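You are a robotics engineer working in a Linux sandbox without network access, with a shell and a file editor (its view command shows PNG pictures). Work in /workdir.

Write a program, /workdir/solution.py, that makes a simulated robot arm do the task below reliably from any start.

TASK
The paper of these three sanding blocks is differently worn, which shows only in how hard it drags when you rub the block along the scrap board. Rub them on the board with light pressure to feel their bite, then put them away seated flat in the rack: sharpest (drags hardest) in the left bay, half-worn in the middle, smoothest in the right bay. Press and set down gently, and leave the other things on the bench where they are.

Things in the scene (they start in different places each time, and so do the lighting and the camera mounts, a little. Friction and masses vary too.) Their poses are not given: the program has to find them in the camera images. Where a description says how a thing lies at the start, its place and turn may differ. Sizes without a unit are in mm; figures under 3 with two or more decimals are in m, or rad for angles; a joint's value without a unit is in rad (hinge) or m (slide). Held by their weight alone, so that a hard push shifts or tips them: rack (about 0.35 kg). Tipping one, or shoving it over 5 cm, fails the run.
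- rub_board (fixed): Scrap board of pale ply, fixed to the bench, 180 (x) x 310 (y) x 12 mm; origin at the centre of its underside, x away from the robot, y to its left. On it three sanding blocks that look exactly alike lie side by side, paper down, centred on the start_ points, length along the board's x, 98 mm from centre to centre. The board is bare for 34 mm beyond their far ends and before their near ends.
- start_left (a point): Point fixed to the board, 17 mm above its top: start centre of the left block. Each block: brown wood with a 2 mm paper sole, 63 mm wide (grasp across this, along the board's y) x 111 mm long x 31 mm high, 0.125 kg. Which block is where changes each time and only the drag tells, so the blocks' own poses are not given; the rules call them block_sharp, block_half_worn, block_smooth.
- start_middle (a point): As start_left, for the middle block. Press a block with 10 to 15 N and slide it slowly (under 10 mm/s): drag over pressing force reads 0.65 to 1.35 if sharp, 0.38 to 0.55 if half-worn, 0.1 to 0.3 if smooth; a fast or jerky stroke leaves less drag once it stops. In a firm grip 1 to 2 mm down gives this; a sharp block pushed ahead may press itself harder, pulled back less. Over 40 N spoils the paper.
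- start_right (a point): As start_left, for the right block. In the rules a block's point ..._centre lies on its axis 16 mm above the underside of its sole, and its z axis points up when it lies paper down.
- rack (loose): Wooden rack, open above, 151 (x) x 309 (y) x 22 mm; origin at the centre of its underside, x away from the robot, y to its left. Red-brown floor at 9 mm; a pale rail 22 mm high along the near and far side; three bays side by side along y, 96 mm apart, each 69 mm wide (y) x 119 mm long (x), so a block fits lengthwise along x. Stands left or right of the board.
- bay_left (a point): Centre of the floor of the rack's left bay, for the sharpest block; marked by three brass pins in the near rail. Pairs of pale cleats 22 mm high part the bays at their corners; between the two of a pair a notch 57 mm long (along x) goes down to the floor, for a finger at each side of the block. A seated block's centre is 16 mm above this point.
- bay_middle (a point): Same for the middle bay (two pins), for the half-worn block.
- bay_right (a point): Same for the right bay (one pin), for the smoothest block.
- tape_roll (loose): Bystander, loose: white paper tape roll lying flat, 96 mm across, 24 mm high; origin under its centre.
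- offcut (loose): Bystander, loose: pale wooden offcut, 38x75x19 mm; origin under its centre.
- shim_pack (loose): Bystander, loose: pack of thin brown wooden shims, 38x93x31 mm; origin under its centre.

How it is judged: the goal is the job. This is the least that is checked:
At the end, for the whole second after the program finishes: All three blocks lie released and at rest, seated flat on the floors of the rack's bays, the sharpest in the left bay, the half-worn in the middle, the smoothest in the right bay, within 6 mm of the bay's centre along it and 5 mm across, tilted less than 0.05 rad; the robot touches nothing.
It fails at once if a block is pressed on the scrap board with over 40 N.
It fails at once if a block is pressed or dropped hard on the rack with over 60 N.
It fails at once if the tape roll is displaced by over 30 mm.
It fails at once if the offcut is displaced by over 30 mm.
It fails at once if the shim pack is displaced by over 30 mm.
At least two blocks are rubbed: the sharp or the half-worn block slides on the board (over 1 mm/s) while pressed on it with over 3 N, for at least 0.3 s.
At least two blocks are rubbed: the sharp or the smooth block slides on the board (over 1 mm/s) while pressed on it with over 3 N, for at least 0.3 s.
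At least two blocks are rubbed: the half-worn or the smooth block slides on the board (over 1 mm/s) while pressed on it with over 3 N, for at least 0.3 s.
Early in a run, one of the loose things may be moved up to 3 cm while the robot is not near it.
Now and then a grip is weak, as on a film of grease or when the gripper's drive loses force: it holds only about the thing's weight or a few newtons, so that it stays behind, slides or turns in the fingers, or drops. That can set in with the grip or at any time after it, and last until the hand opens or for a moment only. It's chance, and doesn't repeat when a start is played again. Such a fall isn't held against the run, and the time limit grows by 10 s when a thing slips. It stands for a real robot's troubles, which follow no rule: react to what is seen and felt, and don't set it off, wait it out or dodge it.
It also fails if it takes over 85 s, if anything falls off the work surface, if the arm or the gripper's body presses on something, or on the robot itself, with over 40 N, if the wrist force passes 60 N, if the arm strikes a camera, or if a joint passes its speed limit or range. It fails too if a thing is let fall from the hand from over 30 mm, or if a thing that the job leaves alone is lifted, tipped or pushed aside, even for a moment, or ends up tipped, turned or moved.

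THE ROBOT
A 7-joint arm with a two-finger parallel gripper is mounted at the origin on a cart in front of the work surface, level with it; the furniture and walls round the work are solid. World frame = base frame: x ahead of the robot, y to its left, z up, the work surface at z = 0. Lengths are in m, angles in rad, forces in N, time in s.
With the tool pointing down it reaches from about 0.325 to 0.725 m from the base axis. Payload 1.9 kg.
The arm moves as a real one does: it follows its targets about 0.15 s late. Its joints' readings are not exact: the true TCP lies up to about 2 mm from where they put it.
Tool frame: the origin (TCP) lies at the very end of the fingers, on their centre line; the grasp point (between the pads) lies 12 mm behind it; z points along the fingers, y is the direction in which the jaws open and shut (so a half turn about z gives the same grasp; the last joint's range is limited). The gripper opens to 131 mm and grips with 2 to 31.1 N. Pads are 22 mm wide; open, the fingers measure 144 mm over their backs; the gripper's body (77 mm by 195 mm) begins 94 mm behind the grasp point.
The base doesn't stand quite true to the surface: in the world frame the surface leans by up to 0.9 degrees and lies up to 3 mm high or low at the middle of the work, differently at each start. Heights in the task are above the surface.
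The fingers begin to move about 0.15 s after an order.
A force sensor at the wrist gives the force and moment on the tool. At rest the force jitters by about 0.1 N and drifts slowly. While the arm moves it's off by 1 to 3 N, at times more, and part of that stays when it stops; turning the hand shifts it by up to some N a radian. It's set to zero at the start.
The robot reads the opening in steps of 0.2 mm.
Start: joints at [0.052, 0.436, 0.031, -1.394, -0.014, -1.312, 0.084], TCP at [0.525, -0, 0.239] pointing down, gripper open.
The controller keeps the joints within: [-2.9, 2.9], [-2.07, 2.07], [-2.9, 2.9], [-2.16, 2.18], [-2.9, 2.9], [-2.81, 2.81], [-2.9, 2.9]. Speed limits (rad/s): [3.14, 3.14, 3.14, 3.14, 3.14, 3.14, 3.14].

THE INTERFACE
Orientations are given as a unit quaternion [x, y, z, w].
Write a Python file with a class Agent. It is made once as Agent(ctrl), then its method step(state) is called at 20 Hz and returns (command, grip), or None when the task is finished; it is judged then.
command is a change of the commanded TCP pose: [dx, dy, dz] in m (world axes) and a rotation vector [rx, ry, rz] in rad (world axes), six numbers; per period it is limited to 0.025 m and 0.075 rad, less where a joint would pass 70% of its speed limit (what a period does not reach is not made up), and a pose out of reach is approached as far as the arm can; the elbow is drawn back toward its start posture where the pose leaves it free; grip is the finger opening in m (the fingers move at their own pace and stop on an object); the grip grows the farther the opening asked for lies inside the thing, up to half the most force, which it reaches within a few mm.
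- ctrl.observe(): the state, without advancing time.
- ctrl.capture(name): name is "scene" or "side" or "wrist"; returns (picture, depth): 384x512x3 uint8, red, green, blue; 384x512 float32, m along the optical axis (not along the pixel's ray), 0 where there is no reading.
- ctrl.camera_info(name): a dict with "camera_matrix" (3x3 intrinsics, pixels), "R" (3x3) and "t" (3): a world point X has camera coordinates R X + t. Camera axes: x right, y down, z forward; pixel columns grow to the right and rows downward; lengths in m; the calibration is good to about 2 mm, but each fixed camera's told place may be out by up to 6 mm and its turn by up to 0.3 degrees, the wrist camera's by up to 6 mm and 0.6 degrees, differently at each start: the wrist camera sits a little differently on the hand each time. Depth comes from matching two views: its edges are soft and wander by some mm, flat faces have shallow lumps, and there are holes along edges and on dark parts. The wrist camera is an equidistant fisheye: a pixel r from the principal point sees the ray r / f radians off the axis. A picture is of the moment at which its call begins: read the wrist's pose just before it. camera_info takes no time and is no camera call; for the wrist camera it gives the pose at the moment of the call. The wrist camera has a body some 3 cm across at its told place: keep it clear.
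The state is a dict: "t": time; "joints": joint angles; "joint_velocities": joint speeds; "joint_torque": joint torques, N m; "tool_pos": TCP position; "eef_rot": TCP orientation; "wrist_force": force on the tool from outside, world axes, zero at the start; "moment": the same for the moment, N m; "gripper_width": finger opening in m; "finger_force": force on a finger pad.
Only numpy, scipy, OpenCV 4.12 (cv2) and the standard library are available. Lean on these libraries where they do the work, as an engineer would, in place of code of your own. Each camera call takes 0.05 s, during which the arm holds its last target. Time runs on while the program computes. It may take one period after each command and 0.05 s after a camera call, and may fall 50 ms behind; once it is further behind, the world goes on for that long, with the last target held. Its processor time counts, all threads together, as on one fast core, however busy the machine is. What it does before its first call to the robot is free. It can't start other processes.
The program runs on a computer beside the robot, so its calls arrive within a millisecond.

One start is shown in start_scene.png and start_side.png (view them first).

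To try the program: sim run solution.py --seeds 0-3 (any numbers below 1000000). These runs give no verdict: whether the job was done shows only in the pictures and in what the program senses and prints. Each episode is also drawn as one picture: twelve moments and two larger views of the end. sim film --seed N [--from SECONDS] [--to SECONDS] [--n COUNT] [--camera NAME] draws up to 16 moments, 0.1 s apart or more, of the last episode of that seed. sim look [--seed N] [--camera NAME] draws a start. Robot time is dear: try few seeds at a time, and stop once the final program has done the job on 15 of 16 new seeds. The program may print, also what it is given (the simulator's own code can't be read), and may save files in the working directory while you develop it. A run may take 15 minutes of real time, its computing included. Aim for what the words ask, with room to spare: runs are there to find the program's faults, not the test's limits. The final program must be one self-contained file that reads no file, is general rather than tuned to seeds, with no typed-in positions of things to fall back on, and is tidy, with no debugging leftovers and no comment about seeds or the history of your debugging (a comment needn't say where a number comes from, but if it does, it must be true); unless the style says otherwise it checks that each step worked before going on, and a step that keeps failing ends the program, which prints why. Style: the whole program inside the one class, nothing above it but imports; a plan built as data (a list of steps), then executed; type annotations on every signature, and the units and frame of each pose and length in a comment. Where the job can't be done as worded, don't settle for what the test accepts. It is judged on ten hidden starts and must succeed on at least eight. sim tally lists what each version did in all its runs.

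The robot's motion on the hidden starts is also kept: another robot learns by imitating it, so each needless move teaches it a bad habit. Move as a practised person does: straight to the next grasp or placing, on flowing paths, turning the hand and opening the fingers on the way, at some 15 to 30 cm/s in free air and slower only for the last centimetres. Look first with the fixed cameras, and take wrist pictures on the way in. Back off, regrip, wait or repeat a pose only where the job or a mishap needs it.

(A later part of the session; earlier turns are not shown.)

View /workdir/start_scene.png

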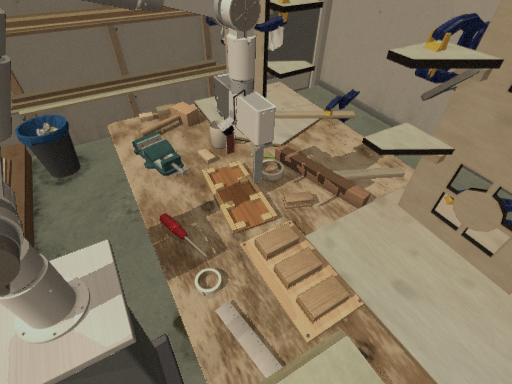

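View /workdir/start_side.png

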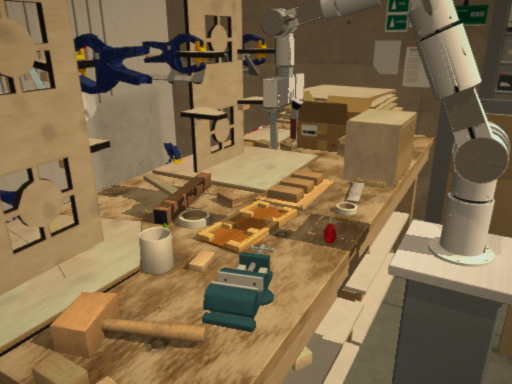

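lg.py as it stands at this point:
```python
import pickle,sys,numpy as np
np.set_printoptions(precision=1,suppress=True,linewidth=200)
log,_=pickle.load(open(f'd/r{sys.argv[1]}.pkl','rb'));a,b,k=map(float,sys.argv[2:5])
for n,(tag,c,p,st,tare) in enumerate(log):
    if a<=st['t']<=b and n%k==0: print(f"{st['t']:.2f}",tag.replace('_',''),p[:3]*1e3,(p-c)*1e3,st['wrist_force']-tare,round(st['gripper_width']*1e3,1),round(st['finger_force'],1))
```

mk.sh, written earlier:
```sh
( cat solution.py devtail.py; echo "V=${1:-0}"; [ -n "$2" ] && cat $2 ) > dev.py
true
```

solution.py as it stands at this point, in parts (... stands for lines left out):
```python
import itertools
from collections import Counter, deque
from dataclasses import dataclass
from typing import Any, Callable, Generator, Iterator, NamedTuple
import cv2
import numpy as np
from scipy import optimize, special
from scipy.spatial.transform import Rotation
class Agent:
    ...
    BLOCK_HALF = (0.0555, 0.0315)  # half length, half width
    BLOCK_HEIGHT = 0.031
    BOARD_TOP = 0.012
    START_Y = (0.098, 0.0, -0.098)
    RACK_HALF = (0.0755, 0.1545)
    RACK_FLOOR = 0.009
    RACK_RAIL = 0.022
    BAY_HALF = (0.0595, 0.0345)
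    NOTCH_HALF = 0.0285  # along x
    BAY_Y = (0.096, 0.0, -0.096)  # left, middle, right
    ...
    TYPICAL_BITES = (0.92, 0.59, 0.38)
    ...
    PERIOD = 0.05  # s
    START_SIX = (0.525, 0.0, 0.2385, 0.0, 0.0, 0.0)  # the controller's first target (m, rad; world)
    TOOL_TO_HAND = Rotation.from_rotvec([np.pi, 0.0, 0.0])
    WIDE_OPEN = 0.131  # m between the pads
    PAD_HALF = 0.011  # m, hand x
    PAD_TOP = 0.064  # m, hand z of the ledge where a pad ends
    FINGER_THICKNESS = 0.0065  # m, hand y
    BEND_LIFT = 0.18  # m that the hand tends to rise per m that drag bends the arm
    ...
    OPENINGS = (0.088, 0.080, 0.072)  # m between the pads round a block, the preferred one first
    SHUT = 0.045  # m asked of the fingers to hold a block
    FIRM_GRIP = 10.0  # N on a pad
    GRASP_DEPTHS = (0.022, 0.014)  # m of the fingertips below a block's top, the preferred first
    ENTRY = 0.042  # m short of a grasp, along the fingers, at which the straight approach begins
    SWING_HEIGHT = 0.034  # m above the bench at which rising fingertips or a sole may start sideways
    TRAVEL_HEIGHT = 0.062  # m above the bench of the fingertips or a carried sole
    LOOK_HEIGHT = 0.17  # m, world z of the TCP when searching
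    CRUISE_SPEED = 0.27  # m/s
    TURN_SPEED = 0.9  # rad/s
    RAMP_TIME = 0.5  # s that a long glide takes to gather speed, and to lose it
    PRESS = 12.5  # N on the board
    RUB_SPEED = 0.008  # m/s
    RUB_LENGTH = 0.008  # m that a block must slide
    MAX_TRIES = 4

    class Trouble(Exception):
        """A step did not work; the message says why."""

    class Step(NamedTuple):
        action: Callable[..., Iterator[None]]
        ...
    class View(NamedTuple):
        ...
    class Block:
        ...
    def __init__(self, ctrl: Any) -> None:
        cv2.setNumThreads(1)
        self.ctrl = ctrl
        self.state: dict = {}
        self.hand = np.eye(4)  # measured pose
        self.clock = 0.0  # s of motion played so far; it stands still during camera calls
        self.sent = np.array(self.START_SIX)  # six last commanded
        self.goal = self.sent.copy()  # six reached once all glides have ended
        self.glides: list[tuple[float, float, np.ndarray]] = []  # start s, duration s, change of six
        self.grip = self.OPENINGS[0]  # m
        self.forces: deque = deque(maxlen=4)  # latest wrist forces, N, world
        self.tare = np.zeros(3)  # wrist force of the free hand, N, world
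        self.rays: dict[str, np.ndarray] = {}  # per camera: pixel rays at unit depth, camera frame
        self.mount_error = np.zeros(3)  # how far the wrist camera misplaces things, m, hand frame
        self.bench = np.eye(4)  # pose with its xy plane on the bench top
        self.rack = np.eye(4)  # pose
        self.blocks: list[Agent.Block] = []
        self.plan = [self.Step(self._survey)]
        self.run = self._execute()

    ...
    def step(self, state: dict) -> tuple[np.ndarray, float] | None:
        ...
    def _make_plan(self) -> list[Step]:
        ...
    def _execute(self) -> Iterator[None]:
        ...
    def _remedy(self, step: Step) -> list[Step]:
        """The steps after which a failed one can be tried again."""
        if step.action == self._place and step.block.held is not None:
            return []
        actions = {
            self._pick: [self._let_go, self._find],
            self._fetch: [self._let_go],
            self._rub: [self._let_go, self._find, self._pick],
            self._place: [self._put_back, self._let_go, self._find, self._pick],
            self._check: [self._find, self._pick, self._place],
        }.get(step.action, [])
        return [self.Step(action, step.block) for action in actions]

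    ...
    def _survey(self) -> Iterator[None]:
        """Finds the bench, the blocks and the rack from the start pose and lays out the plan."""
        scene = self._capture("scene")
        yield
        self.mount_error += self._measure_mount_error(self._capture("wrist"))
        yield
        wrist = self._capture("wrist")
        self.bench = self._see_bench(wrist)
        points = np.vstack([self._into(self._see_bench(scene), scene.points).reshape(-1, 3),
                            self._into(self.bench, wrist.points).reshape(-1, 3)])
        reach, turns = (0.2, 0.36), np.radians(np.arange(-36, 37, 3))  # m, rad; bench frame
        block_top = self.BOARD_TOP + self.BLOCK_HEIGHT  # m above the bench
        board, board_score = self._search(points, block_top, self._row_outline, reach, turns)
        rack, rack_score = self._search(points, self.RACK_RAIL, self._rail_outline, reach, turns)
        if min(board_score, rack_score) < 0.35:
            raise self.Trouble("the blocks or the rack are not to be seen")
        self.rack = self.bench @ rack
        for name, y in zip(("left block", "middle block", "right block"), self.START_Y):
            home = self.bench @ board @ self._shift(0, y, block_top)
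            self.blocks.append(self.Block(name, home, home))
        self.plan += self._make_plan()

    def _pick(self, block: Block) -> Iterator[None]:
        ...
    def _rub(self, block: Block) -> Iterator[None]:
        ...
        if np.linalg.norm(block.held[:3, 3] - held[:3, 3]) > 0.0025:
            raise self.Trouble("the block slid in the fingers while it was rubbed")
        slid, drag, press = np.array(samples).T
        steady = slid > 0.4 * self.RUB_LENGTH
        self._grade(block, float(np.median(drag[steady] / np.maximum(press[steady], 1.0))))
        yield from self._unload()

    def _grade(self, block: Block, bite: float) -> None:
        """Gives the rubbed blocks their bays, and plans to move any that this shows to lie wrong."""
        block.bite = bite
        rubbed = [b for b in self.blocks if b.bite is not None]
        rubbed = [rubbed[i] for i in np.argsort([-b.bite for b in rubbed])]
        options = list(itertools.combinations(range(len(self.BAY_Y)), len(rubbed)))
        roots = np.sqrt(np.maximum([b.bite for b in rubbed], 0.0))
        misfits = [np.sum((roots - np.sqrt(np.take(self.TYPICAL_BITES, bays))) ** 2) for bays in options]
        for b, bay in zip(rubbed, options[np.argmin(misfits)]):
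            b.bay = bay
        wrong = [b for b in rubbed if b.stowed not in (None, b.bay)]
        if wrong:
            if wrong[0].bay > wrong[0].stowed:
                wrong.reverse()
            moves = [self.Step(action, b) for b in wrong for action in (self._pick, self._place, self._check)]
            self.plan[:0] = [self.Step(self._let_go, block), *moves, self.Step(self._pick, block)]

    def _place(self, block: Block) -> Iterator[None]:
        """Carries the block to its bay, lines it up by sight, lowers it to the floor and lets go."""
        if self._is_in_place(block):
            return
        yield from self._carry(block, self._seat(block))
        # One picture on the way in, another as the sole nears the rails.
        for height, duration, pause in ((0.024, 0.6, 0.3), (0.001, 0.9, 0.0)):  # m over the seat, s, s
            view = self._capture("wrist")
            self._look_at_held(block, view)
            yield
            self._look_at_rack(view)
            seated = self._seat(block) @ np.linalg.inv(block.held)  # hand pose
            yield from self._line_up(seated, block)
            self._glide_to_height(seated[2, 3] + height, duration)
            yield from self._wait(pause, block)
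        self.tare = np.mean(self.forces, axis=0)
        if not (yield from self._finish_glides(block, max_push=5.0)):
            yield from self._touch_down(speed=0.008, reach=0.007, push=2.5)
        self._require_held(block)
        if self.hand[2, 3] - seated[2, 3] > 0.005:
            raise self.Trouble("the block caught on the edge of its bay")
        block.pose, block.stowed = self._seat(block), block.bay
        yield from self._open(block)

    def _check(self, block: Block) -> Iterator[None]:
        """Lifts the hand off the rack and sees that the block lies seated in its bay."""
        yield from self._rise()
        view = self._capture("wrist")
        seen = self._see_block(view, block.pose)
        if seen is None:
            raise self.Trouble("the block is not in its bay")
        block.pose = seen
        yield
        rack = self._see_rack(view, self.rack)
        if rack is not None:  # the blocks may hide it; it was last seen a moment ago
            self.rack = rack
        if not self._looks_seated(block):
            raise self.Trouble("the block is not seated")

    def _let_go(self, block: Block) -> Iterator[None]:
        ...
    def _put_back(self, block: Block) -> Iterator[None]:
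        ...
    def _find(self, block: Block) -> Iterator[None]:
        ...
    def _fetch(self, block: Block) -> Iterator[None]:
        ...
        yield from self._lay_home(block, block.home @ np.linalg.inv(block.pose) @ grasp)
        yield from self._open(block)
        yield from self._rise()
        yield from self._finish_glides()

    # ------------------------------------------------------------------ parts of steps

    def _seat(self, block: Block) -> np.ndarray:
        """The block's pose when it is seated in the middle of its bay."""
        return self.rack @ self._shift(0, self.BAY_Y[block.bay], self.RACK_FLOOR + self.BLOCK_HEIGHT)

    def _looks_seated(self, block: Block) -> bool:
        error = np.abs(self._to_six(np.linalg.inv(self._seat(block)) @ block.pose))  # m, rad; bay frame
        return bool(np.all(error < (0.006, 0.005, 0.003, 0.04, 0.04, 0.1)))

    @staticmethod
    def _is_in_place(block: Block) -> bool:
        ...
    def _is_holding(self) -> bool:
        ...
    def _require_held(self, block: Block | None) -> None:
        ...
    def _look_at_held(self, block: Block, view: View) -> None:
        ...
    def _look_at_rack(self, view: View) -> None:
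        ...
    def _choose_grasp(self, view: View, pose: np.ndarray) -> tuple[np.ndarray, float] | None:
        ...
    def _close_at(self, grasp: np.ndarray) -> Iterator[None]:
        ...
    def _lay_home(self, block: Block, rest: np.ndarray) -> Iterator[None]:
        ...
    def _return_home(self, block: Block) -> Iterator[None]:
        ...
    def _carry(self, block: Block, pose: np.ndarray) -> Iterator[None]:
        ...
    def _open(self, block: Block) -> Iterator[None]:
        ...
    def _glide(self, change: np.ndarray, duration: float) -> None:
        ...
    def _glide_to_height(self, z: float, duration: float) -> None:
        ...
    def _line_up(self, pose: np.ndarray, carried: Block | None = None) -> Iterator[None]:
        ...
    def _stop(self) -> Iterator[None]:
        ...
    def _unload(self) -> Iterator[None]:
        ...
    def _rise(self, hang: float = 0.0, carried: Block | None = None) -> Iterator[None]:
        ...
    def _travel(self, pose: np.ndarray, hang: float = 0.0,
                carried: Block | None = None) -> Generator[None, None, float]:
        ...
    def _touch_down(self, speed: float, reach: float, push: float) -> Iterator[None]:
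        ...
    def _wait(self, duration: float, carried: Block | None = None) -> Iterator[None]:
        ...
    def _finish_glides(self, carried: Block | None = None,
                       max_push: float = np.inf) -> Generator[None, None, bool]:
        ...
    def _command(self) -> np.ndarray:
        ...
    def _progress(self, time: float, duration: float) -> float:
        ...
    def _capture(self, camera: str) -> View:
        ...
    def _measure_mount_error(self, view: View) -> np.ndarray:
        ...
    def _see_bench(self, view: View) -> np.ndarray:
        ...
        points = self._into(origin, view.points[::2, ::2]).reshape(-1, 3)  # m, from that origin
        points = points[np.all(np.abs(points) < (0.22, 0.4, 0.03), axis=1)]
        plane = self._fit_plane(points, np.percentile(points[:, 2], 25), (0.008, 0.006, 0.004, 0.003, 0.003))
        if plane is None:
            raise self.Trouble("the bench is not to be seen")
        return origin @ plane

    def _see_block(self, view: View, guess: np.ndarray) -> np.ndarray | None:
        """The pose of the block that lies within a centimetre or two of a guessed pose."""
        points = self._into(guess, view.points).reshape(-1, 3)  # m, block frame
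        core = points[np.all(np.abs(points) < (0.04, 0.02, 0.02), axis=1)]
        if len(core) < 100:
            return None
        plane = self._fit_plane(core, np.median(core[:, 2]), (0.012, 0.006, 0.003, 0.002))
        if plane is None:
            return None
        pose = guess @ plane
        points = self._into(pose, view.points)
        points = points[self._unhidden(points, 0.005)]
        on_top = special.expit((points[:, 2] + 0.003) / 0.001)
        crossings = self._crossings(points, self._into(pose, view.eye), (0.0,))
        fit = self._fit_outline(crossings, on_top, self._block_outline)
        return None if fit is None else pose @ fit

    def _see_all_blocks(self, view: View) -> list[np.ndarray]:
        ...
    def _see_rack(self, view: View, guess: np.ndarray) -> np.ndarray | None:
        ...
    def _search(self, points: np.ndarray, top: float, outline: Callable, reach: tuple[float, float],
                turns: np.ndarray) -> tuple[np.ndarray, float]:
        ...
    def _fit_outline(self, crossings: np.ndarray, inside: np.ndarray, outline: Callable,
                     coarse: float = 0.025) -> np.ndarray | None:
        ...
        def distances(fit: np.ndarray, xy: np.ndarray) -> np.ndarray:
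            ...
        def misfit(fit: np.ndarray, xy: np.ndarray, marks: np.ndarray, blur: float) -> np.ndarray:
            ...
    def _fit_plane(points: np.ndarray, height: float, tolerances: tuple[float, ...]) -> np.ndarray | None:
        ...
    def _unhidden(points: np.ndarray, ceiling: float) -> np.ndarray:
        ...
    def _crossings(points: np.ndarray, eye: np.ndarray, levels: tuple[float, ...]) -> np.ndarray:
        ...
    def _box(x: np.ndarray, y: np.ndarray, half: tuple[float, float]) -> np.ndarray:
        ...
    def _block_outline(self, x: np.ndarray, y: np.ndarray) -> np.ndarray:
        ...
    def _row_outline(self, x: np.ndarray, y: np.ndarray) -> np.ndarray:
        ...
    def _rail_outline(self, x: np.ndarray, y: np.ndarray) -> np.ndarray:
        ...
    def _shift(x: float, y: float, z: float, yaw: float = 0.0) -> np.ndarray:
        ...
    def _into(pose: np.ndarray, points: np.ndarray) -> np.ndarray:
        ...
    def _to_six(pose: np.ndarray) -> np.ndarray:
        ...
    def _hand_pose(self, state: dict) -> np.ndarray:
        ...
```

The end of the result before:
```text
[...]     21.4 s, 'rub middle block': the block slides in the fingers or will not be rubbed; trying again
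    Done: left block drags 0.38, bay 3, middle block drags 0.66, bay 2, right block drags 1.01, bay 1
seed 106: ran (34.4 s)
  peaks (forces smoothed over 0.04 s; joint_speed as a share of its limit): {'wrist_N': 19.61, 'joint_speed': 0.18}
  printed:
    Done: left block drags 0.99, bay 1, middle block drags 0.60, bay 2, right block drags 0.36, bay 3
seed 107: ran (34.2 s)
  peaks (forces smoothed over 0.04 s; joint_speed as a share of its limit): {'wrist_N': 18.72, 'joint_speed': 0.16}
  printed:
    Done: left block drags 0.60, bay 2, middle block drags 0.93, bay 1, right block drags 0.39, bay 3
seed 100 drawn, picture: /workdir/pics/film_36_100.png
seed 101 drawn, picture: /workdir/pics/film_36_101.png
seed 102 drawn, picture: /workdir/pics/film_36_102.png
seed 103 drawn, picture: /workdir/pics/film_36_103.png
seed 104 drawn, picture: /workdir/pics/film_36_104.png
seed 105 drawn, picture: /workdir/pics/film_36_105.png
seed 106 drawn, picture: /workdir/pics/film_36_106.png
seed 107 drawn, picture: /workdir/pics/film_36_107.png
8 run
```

```bash
cd /workdir; sim film --seed 100 --from 6.8 --to 12.8 --n 16 --camera wrist; cp $(ls -t pics/part* | head -1) a.png; sh mk.sh 1; sim run dev.py --seeds 100
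```

View /workdir/a.png

```text
picture: /workdir/pics/part_2_100.png
seed 100: ran (13.05 s)
  peaks (forces smoothed over 0.04 s; joint_speed as a share of its limit): {'wrist_N': 18.86, 'joint_speed': 0.24}
  printed:
    id 9448940
       [0.20] mount [-4.5  0.4  0.3] rack [461.  172.   -0.3  -4.9   9.9  52.4] board [ 529.4 -203.8   43.9   -5.2    9.8    0. ]
       [1.25] grasp [ 529.3 -103.1   43.6   -5.1    9.8   17.8] [ -0.   0. -22.] 0.088
       [2.45] held True [ 0.5 -0.1 21.7  2.1  1.2 -4.1] ff 15.5
       [6.35] held True [ 0.9 -0.1 21.9  1.9 -4.  -2.7] ff 15.6
       [6.35] bite left block 0.914
       [8.50] held True [ 0.8  0.  21.9  1.6 -0.8 -2.1] ff 15.5
       [8.60] rack [470.5 188.8   0.4  -5.2   9.8  53.9]
       [9.05] held True [ 0.9 -0.  21.8  2.3 -0.4 -5.1] ff 15.5
       [9.15] rack [469.7 188.9   0.8  -5.2  10.8  53.7]
    9.2 s, 'place left block': the block caught on the edge of its bay; trying again
       [9.50] held True [  0.7  -0.3  22.8  13.  105.3  -2. ] ff 15.5
       [9.60] rack [469.5 188.8   0.7  -5.6   9.4  54.6]
       [9.95] held True [  0.6  -0.2  22.8   9.7 104.3  -5.2] ff 15.5
       [10.05] rack [469.4 189.    0.6  -4.4   9.6  53.8]
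    10.2 s, 'place left block': the block caught on the edge of its bay; trying again
       [10.45] held True [  1.1  -0.3  24.   15.7 228.6  -3. ] ff 15.5
       [10.55] rack [469.3 189.3   0.5  -3.8   9.7  53. ]
       [10.90] held True [  1.2  -0.2  24.   15.7 228.2  -4.4] ff 15.5
       [11.00] rack [469.4 189.2   0.4  -2.6   9.8  53.8]
    11.2 s, 'place left block': the block caught on the edge of its bay; trying again
       [11.40] held False [  2.1  -0.3  25.6  17.7 379.6  -9. ] ff 15.5
    Giving up: 'place left block' keeps failing: the block has shifted in the fingers
seed 100 drawn, picture: /workdir/pics/film_37_100.png
1 run
```

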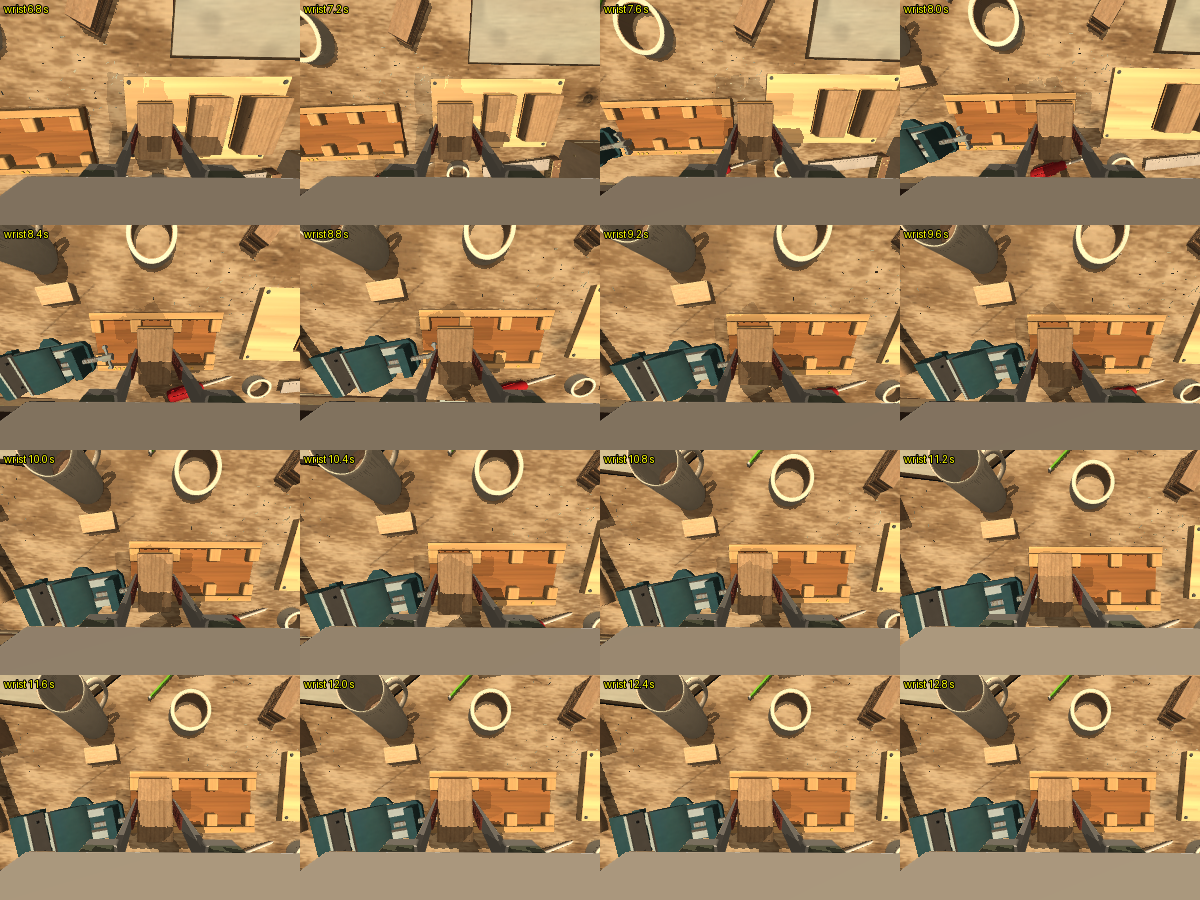

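```bash
cd /workdir; python3 lg.py 9448940 8.3 9.6 1; cat > t5.py <<'E'
import pickle,numpy as np,cv2
from solution import Agent
log,views=pickle.load(open('d/r9448940.pkl','rb'))
rack=Agent._shift(.4697,.1889,.0006,.0537);ims=[]
for k in (0,2,6,7):
    t,P,e,h=views[k];Q=Agent._into(rack,P.astype(float)).reshape(-1,3);Q=Q[np.isfinite(Q[:,2])];Q=Q[(abs(Q[:,0]+.02)<.119)&(abs(Q[:,1]-.12)<.119)&(Q[:,2]<.12)];Q=Q[np.argsort(Q[:,2])]
    im=np.zeros((720,720,3),np.uint8);col=cv2.applyColorMap(np.clip(Q[:,2]/.08*255,0,255).astype(np.uint8)[:,None],cv2.COLORMAP_TURBO)[:,0]
    f=lambda x,y:(int((.24-y)*3000),int((.1-x)*3000))
    for q,c in zip(Q,col): cv2.circle(im,f(*q[:2]),3,c.tolist(),-1)
    cv2.rectangle(im,f(.0555,.1275),f(-.0555,.0645),(255,255,255));cv2.rectangle(im,f(.0755,.1545),f(-.0755,-.1545),(255,255,255));ims.append(im)
    m=(abs(Q[:,0])<.06)&(abs(Q[:,1]-.096)<.036)&(Q[:,2]>.03);print(t,m.sum(),np.percentile(Q[m],[5,50,95],axis=0).round(3) if m.any() else '')
cv2.imwrite('a.png',np.vstack([np.hstack(ims[:2]),np.hstack(ims[2:])]))
E
python3 t5.py
```

View /workdir/a.png

View /workdir/pics/film_37_100.png

```text
8.30 place/carry/wait [472.7 166.4  71.4] [  8.3 -49.    0.9   1.   -0.3  -4.5] [ 0.9 -0.5 -1.9] 63.1 15.5
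8.35 place/carry/wait [470.3 179.6  71.3] [  8.1 -48.3   0.8   0.9  -0.2  -4.5] [-0.3 -1.5 -1.1] 63.1 15.5
8.40 place/carry/wait [468.  192.9  71.2] [  7.7 -46.2   0.8   0.9  -0.1  -4.1] [ 0.7 -0.6 -1.4] 63.1 15.5
8.45 place/carry/wait [465.6 206.1  71.2] [  7.  -42.6   0.8   1.   -0.1  -3.5] [ 0.7 -0.8 -1.6] 63.1 15.5
8.50 place [463.2 219.   71. ] [  6.  -37.3   0.6   1.2   0.1  -2.4] [ 0.3 -0.3 -1.2] 63.1 15.5
8.60 place/lineup/wait [458.9 241.8  70.7] [  2.5 -20.1   0.3   3.    0.3   2.9] [-0.3  1.5 -1.7] 63.1 15.5
8.65 place/lineup/wait [457.2 248.2  70.5] [  0.9 -18.1   0.2   2.6   1.4   2.7] [-0.9  1.5 -1.8] 63.1 15.5
8.70 place/lineup/wait [457.2 251.6  70.6] [  0.1 -18.8   0.3  -0.3   1.2  -0.4] [ 0.5 -0.6 -1.2] 63.1 15.5
8.75 place/wait [457.2 256.1  70.7] [ -1.6 -18.1   0.5  -1.2   1.   -2.1] [ 1.  -1.3 -1.7] 63.1 15.5
8.80 place/wait [456.6 261.9  70.6] [ -4.2 -16.    1.1  -0.3   2.   -1.6] [-0.  -0.4 -1.7] 63.1 15.5
8.85 place/wait [456.6 267.3  70.5] [ -6.1 -13.9   2.7   0.5   2.8  -0.4] [-0.9 -0.7 -2.1] 63.1 15.5
8.90 place/wait [457.9 271.3  70.3] [ -6.  -12.1   5.5   0.3   2.4  -0.4] [-0.6 -0.  -1. ] 63.1 15.5
8.95 place/wait [460.1 274.8  69.9] [-4.5 -9.7  9.   0.1  1.1 -0.9] [-0.3  0.  -0.2] 63.1 15.5
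9.00 place/wait [462.1 278.1  68.6] [-2.6 -6.6 12.3  0.2 -0.1 -1.1] [ 0.4 -0.6 -0.3] 63.1 15.5
9.05 place [463.3 280.8  66.2] [-1.4 -3.8 14.6  0.2  0.  -0.7] [-0.2  0.1 -0.2] 63.1 15.5
9.15 place/finishglides [463.8 283.4  58.8] [-0.9 -1.3 11.2 -0.7  1.9 -0.4] [-0.8  0.1 -1.1] 63.1 15.5
9.20 place/finishglides [463.7 283.3  56.1] [-0.8 -1.3 11.6 -1.7  3.  -0.7] [-0.3 -0.8  3.5] 63.1 15.5
9.25 place/carry/wait [464.8 283.5  54.9] [ 0.  -0.  -0.2 -0.  -0.  -0. ] [-1.  -1.2  5.6] 63.1 15.5
9.30 place/carry/wait [466.3 283.6  52.9] [ 1.6  0.  -3.1  0.2 -3.2  0.1] [-2.1 -3.4 14.6] 63.1 15.6
9.35 place/carry/wait [466.7 283.5  52.3] [ 2.  -0.2 -6.   0.6 -3.8 -1.2] [-1.7 -2.1 11.4] 63.3 15.6
9.40 place/carry/wait [466.6 283.5  52.6] [ 2.  -0.4 -9.  -0.  -4.  -2. ] [ 1.5 -1.6  2.1] 63.3 15.5
9.45 place/carry/wait [465.4 283.4  53.1] [  1.1  -0.7 -12.   -0.2  -0.7  -2.4] [ 0.3  0.3 -0.3] 63.3 15.5
9.50 place [463.4 283.   54.7] [ -0.7  -1.4 -13.3  -2.5   3.6  -1.7] [-0.8  0.4 -1.3] 63.3 15.5
9.60 place/lineup/wait [464.5 283.7  61.5] [ 0.5 -0.9 -8.2 -0.9  2.  -1.2] [ 0.7  0.1 -0.5] 63.3 15.5
0.0 13 [[-0.046  0.107  0.031]
 [-0.024  0.116  0.037]
 [ 0.003  0.13   0.044]]
0.2 69 [[-0.049  0.106  0.032]
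 [-0.022  0.115  0.038]
 [ 0.003  0.128  0.044]]
8.5 575 [[-0.051  0.061  0.034]
 [-0.014  0.103  0.044]
 [ 0.008  0.125  0.116]]
9.05 4675 [[-0.045  0.063  0.079]
 [ 0.01   0.093  0.087]
 [ 0.053  0.123  0.097]]
```

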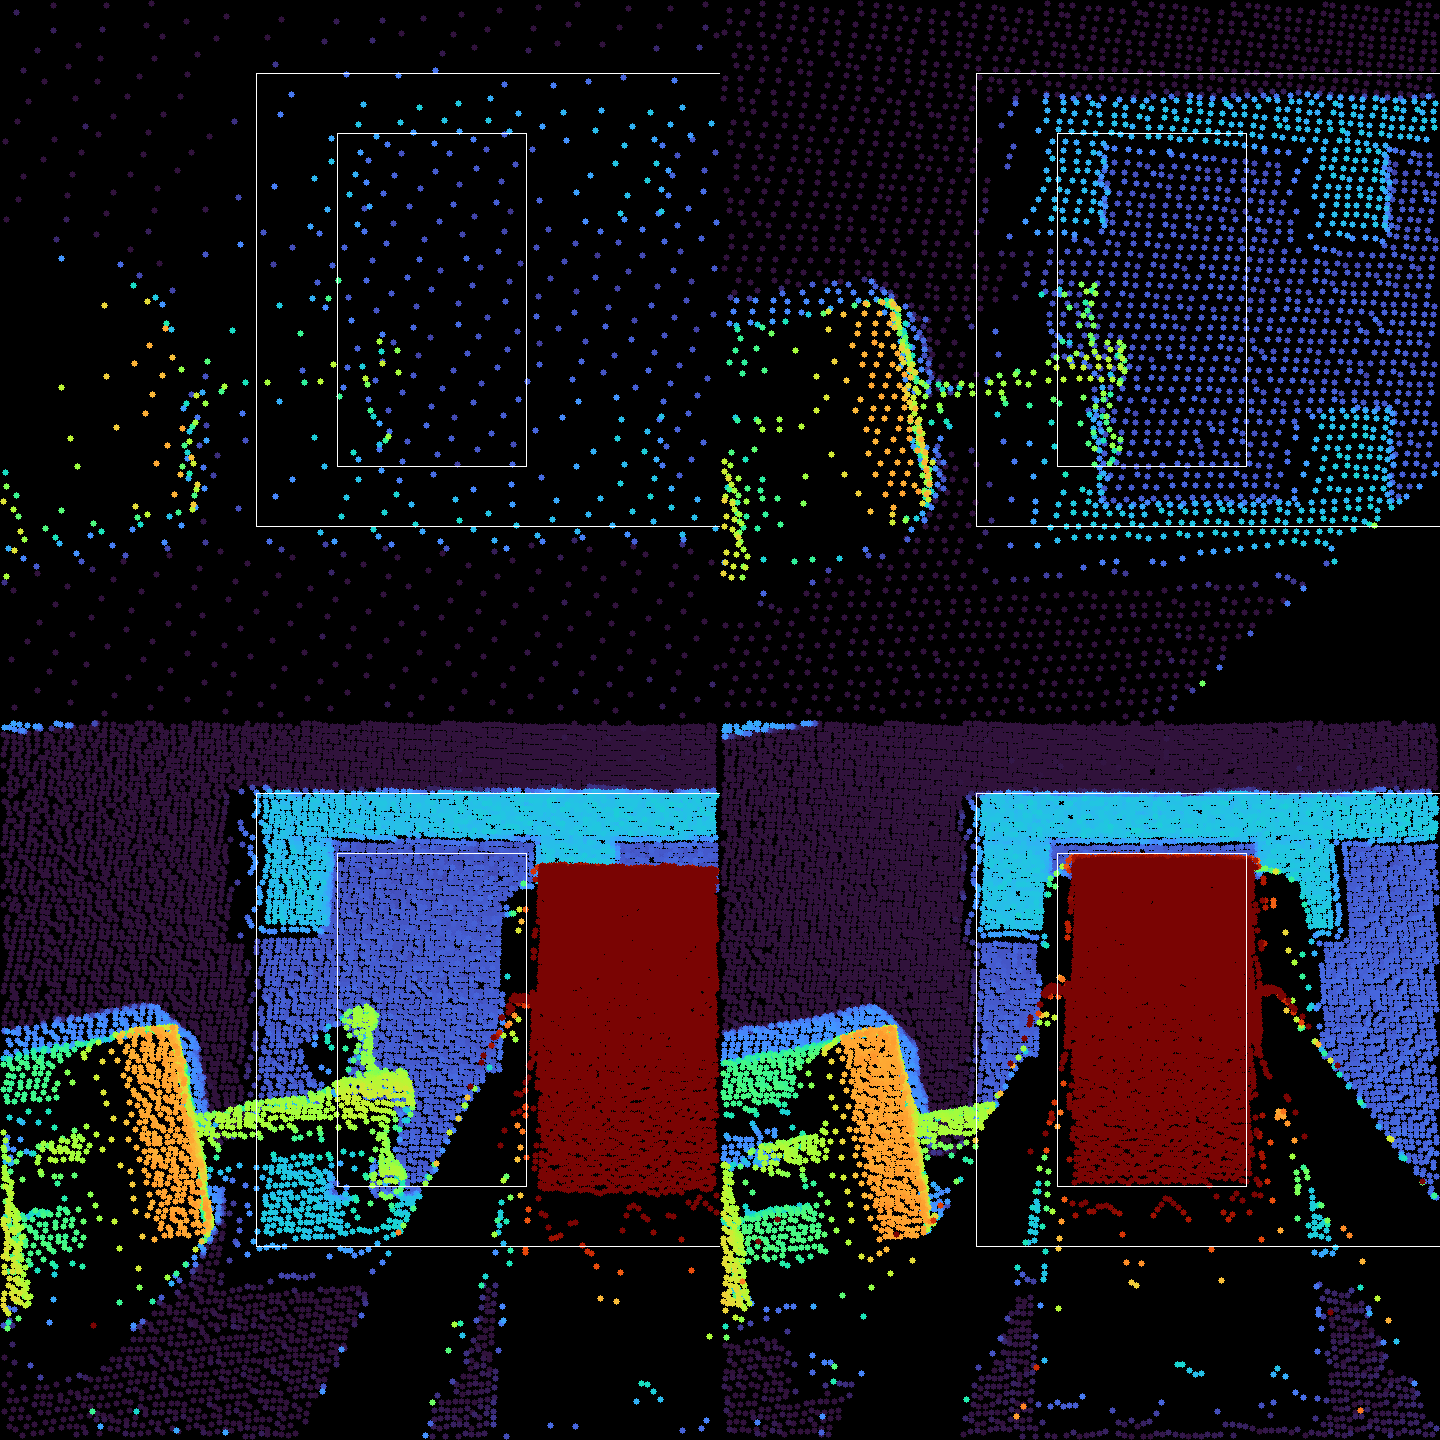

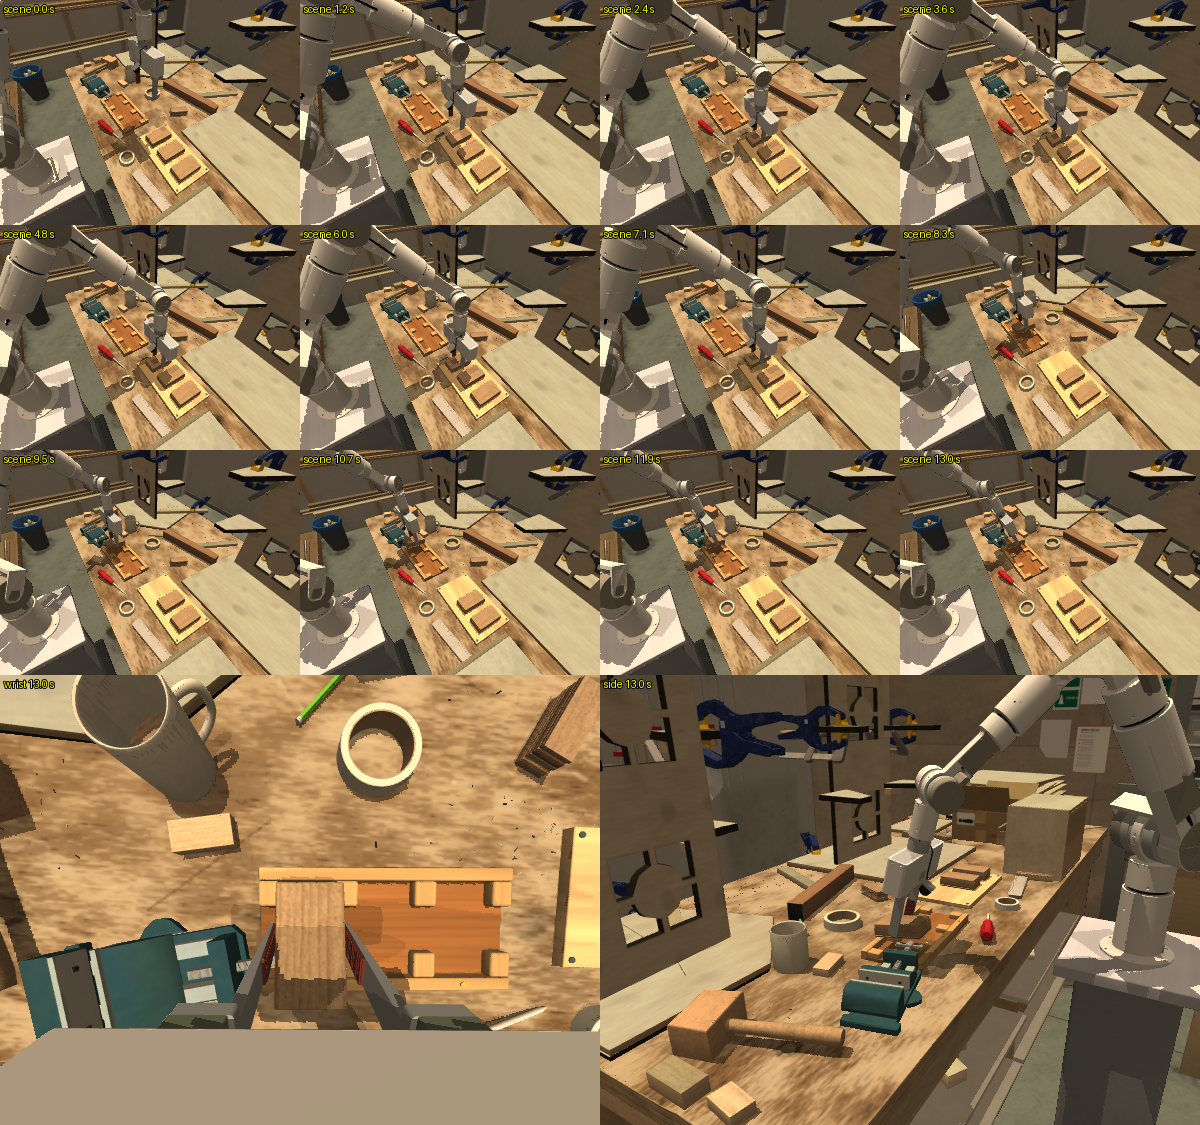

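```bash
cd /workdir; python3 - <<'E'
s=open('solution.py').read()
def R(a,b):
    global s
    assert s.count(a)==1,(s.count(a),a)
    s=s.replace(a,b)
def between(a,b,new):
    global s
    i=s.index(a);j=s.index(b,i);s=s[:i]+new+s[j:]
R("""        self.blocks: list""","""        self.clutter = np.empty((0, 3))  # points of what stands round or hangs over the rack, m, world
        self.rack_travel = self.MAX_RACK_TRAVEL  # m that the rack may still be slid
        self.blocks: list""")
R("""    MAX_TRIES =""","""    MAX_RACK_TRAVEL = 0.042  # m that the rack may be slid in all, if something hangs over a bay
    MAX_TRIES =""")
R("""        self.rack = self.bench @ rack
""","""        self.rack = self.bench @ rack
        self.clutter = self._see_clutter(wrist)
""")
R("""        if step.action == self._place and step.block.held is not None:
            return []
""","""        if step.action in (self._place, self._slide_rack) and step.block.held is not None:
            return []
""")
R("""            self._check: [""","""            self._slide_rack: [self._put_back, self._let_go, self._find, self._pick],
            self._check: [""")
between('        yield from self._carry(block, self._seat(block))','    def _check(','''        yield from self._carry(block, self._seat(block.bay))
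        seated = yield from self._sight_bay(block, block.bay)
        if any(self._overhung_bays(self.rack, 0.002)):
            self.plan[:0] = [self.Step(self._slide_rack, block), self.Step(self._place, block)]
            return
        yield from self._lower_into(block, block.bay, seated)
        block.pose, block.stowed = self._seat(block.bay), block.bay
        yield from self._open(block)

    def _slide_rack(self, block: Block) -> Iterator[None]:
        """Draws the rack out from under something that hangs over a bay, by the block in a free bay."""
        overhung, taken = self._overhung_bays(self.rack, 0.002), [b.stowed for b in self.blocks]
        free = [bay for bay in (1, 0, 2) if not overhung[bay] and bay not in taken]
        shift = self._choose_rack_shift()  # m, world
        if shift is None or not free:
            raise self.Trouble("something hangs over a bay, and the rack cannot be slid clear of it")
        yield from self._carry(block, self._seat(free[0]))
        seated = yield from self._sight_bay(block, free[0])
        yield from self._lower_into(block, free[0], seated)
        length = np.linalg.norm(shift)
        self._glide_to_height(self.goal[2] + 0.002, 0.2)
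        self._glide(np.r_[shift * (1 + 0.004 / length), 0, 0, 0], 1.5)  # 4 mm go into the bay's play
        self.rack_travel -= length
        self.rack = self._shift(*shift) @ self.rack
        yield from self._finish_glides(block)
        yield from self._unload()

''')
R("lines it up by sight, lowers it to the floor and lets go.","lowers it to the floor and lets go.")
between("    def _seat(","    def _looks_seated",'''    def _seat(self, bay: int) -> np.ndarray:
        """The pose of a block that is seated in the middle of a bay."""
        return self.rack @ self._shift(0, self.BAY_Y[bay], self.RACK_FLOOR + self.BLOCK_HEIGHT)

    def _sight_bay(self, block: Block, bay: int) -> Generator[None, None, np.ndarray]:
        """Measures the held block and the rack in one picture; returns the hand pose that seats it."""
        view = self._capture("wrist")
        self._look_at_held(block, view)
        yield
        self._look_at_rack(view)
        return self._seat(bay) @ np.linalg.inv(block.held)

    def _lower_into(self, block: Block, bay: int, seated: np.ndarray) -> Iterator[None]:
        """Lowers the block to the bay's floor at a hand pose, sighting again as it nears the rails."""
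        yield from self._line_up(seated, block)
        self._glide_to_height(seated[2, 3] + 0.024, 0.6)
        yield from self._wait(0.3, block)
        seated = yield from self._sight_bay(block, bay)
        yield from self._line_up(seated, block)
        self._glide_to_height(seated[2, 3] + 0.001, 0.9)
        self.tare = np.mean(self.forces, axis=0)
        if not (yield from self._finish_glides(block, max_push=5.0)):
            yield from self._touch_down(speed=0.008, reach=0.007, push=2.5)
        self._require_held(block)
        if self.hand[2, 3] - seated[2, 3] > 0.005:
            raise self.Trouble("the block caught on something above the bay's floor")

    def _overhung_bays(self, rack: np.ndarray, margin: float) -> list[bool]:
        """Per bay of a rack pose: is clutter within a margin (m) of a block's or the fingers' way in?"""
        points = self._into(rack, self.clutter)  # m, rack frame
        x, y, _ = points[points[:, 2] > self.RACK_RAIL + 0.008].T
        fingers = (self.PAD_HALF, self.OPENINGS[1] / 2 + self.FINGER_THICKNESS)  # half sizes, m
        ways_in = [np.minimum(self._block_outline(x, y - bay), self._box(x, y - bay, fingers))
                   for bay in self.BAY_Y]
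        return [np.count_nonzero(distance < margin) > 4 for distance in ways_in]

    def _choose_rack_shift(self) -> np.ndarray | None:
        """The shortest slide (m, world) that frees all bays and pushes the rack into nothing."""
        x, y, z = self._into(self.rack, self.clutter).T  # m, rack frame
        gap = self._box(x, y, self.RACK_HALF)
        beside = (z < self.RACK_RAIL) & (gap > 0.004) & (gap < 0.06)
        x, y = x[beside], y[beside]
        shifts = np.mgrid[-8:9, -8:9].reshape(2, -1).T * 0.005  # m, rack frame
        lengths = np.linalg.norm(shifts, axis=1)
        for i in np.argsort(lengths)[1:np.count_nonzero(lengths <= self.rack_travel)]:
            dx, dy = shifts[i]
            if (np.count_nonzero(self._box(x - dx, y - dy, self.RACK_HALF) < 0.004) <= 4
                    and not any(self._overhung_bays(self.rack @ self._shift(dx, dy, 0), 0.005))):
                return self.rack[:3, :2] @ shifts[i]
        return None

''')
R("np.linalg.inv(self._seat(block)) @ block.pose","np.linalg.inv(self._seat(block.bay)) @ block.pose")
R('''    def _see_block(self''','''    def _see_clutter(self, view: View) -> np.ndarray:
        """The points (m, world) of all that stands near the rack, without the rack itself."""
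        points = self._into(self.rack, view.points)  # m, rack frame
        gap, z = self._box(points[..., 0], points[..., 1], self.RACK_HALF), points[..., 2]
        on_rack = (gap < 0.012) & (z < self.RACK_RAIL + 0.008)
        return view.points[self._unhidden(points, 0.12) & (z > 0.007) & (gap < 0.09) & ~on_rack]

    def _see_block(self''')
open('solution.py','w').write(s)
d=open('devtail.py').read()
d=d.replace("    def _grade(","    def _choose_rack_shift(s):\n        r=super()._choose_rack_shift();s.P('shift',None if r is None else r*1e3);return r\n    def _grade(")
open('devtail.py','w').write(d)
E
cat > t6.py <<'E'
import pickle,glob,numpy as np,time
from solution import Agent
np.set_printoptions(precision=1,suppress=True,linewidth=200)
seen=set()
for f in sorted(glob.glob('d/r*.pkl')):
    log,views=pickle.load(open(f,'rb'));a=Agent(None)
    V=[a.View(P.astype(float),e,h) for t,P,e,h in views[:3]];it=iter(V)
    a._capture=lambda c:next(it);list(a._survey())
    key=tuple(np.round(a.rack[:2,3],2))
    if key in seen: continue
    seen.add(key);t=time.time()
    o=a._overhung_bays(a.rack,.002)
    print(f,a.rack[:2,3]*1e3,len(a.clutter),o,a._overhung_bays(a.rack,.02),a._choose_rack_shift()*1e3 if any(o) else '',round(time.time()-t,3))
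E
python3 t6.py; sh mk.sh 1; sim run dev.py --seeds 100
```

```text
d/r0077369.pkl [ 521. -200.] 2460 [np.False_, np.False_, np.False_] [np.False_, np.False_, np.False_]  0.001
d/r2487427.pkl [ 545. -244.] 3134 [np.False_, np.False_, np.False_] [np.False_, np.False_, np.False_]  0.001
d/r2578924.pkl [577. 232.] 1387 [np.False_, np.False_, np.False_] [np.False_, np.False_, np.False_]  0.001
d/r3063149.pkl [ 541. -212.] 2871 [np.False_, np.False_, np.False_] [np.False_, np.False_, np.False_]  0.0
d/r3092652.pkl [577. 128.] 1958 [np.False_, np.False_, np.False_] [np.False_, np.False_, np.False_]  0.001
d/r3886121.pkl [ 537. -220.] 3039 [np.False_, np.False_, np.False_] [np.False_, np.False_, np.False_]  0.0
d/r3990715.pkl [ 513. -228.] 3171 [np.False_, np.False_, np.False_] [np.False_, np.False_, np.False_]  0.0
d/r4436721.pkl [601. 228.] 2066 [np.False_, np.False_, np.False_] [np.False_, np.False_, np.False_]  0.0
d/r5053648.pkl [557. 156.] 1770 [np.False_, np.False_, np.False_] [np.False_, np.False_, np.False_]  0.0
d/r5119023.pkl [ 569. -208.] 3041 [np.False_, np.False_, np.False_] [np.False_, np.False_, np.False_]  0.0
d/r7863964.pkl [549. 168.] 1248 [np.False_, np.False_, np.False_] [np.False_, np.False_, np.False_]  0.0
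d/r8959853.pkl [557. 172.] 1619 [np.False_, np.False_, np.False_] [np.False_, np.False_, np.False_]  0.0
d/r9448940.pkl [461. 172.] 1370 [np.True_, np.False_, np.False_] [np.True_, np.False_, np.False_] [ 11.  -19.4  -0. ] 0.013
d/r9748505.pkl [589. 212.] 1309 [np.False_, np.False_, np.False_] [np.False_, np.False_, np.False_]  0.0
seed 100: ran (38.4 s)
  peaks (forces smoothed over 0.04 s; joint_speed as a share of its limit): {'wrist_N': 18.86, 'joint_speed': 0.17}
  printed:
    id 0229119
       [0.20] mount [-4.5  0.4  0.3] rack [461.  172.   -0.3  -4.9   9.9  52.4] board [ 529.4 -203.8   43.9   -5.2    9.8    0. ]
       [1.25] grasp [ 529.3 -103.1   43.6   -5.1    9.8   17.8] [ -0.   0. -22.] 0.088
       [2.45] held True [ 0.5 -0.1 21.7  2.1  1.2 -4.1] ff 15.5
       [6.35] held True [ 0.9 -0.1 21.9  1.9 -4.  -2.7] ff 15.6
       [6.35] bite left block 0.914
       [8.50] held True [ 0.8  0.  21.9  1.6 -0.8 -2.1] ff 15.5
       [8.60] rack [470.5 188.8   0.4  -5.2   9.8  53.9]
       [8.60] shift [ 16.6 -29.1   0. ]
       [9.10] held True [ 0.8 -0.1 21.8  2.1 -0.3 -4.3] ff 15.5
       [9.20] rack [470.3 188.8   0.5  -5.4   9.7  53.9]
       [9.50] held True [ 0.8 -0.1 21.9  4.6 -1.3 -3. ] ff 15.5
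       [9.60] rack [470.8 189.    0.3  -5.2   9.7  52.5]
       [13.40] held True [ 0.9  0.  21.9  2.4 -1.1 -4.6] ff 15.5
       [13.50] rack [486.6 157.4   0.4  -5.1  10.   51.6]
       [13.80] held True [ 0.9 -0.  21.8  2.5 -1.2 -5. ] ff 15.5
       [13.90] rack [486.  157.5   0.6  -5.1  10.5  51.1]
       [15.65] seat err [ 0.  -0.   0.5  0.6 -0.7 -0. ]
       [17.60] grasp [ 532.2 -200.4   43.8   -5.1    9.8   19.1] [  0.  -0. -22.] 0.088
       [18.80] held True [ 0.9 -0.1 21.7  3.  -0.2 -4. ] ff 15.5
       [22.15] held True [ 1.  -0.1 21.8  4.6 -0.5 -4.5] ff 15.6
       [22.15] bite middle block 0.631
       [24.25] held True [ 0.9 -0.  21.8  4.4  1.7 -2.3] ff 15.5
       [24.35] rack [488.2 157.7   0.   -4.7   9.6  49.3]
       [24.65] held True [ 1.  -0.1 21.7  2.6  1.6 -3. ] ff 15.5
       [24.75] rack [487.5 157.5   0.2  -4.5  10.6  50.9]
       [26.45] seat err [-0.  -0.2  0.5 -0.4  0.6 -0.7]
       [28.40] grasp [ 535.3 -298.3   43.8   -5.1    9.8   17.8] [  0.  -0. -22.] 0.088
       [29.65] held True [ 0.9 -0.1 21.8  2.4 -0.5 -3.6] ff 15.5
       [32.40] held True [ 1.  -0.2 22.   4.5 -1.1 -2.9] ff 15.6
       [32.40] bite right block 0.357
       [34.50] held True [ 1.1 -0.1 21.9  6.7  0.4 -3.2] ff 15.5
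       [34.60] rack [489.7 158.5  -0.2  -3.1  10.4  48. ]
       [34.90] held True [ 1.  -0.1 21.9  3.4  1.3 -2.2] ff 15.5
       [35.00] rack [489.1 158.3  -0.1  -4.3  11.3  48.4]
       [36.80] seat err [ 0.1 -0.7  0.6  2.4  0.8 -1.2]
    Done: left block drags 0.91, bay 1, middle block drags 0.63, bay 2, right block drags 0.36, bay 3
seed 100 drawn, picture: /workdir/pics/film_38_100.png
1 run
```

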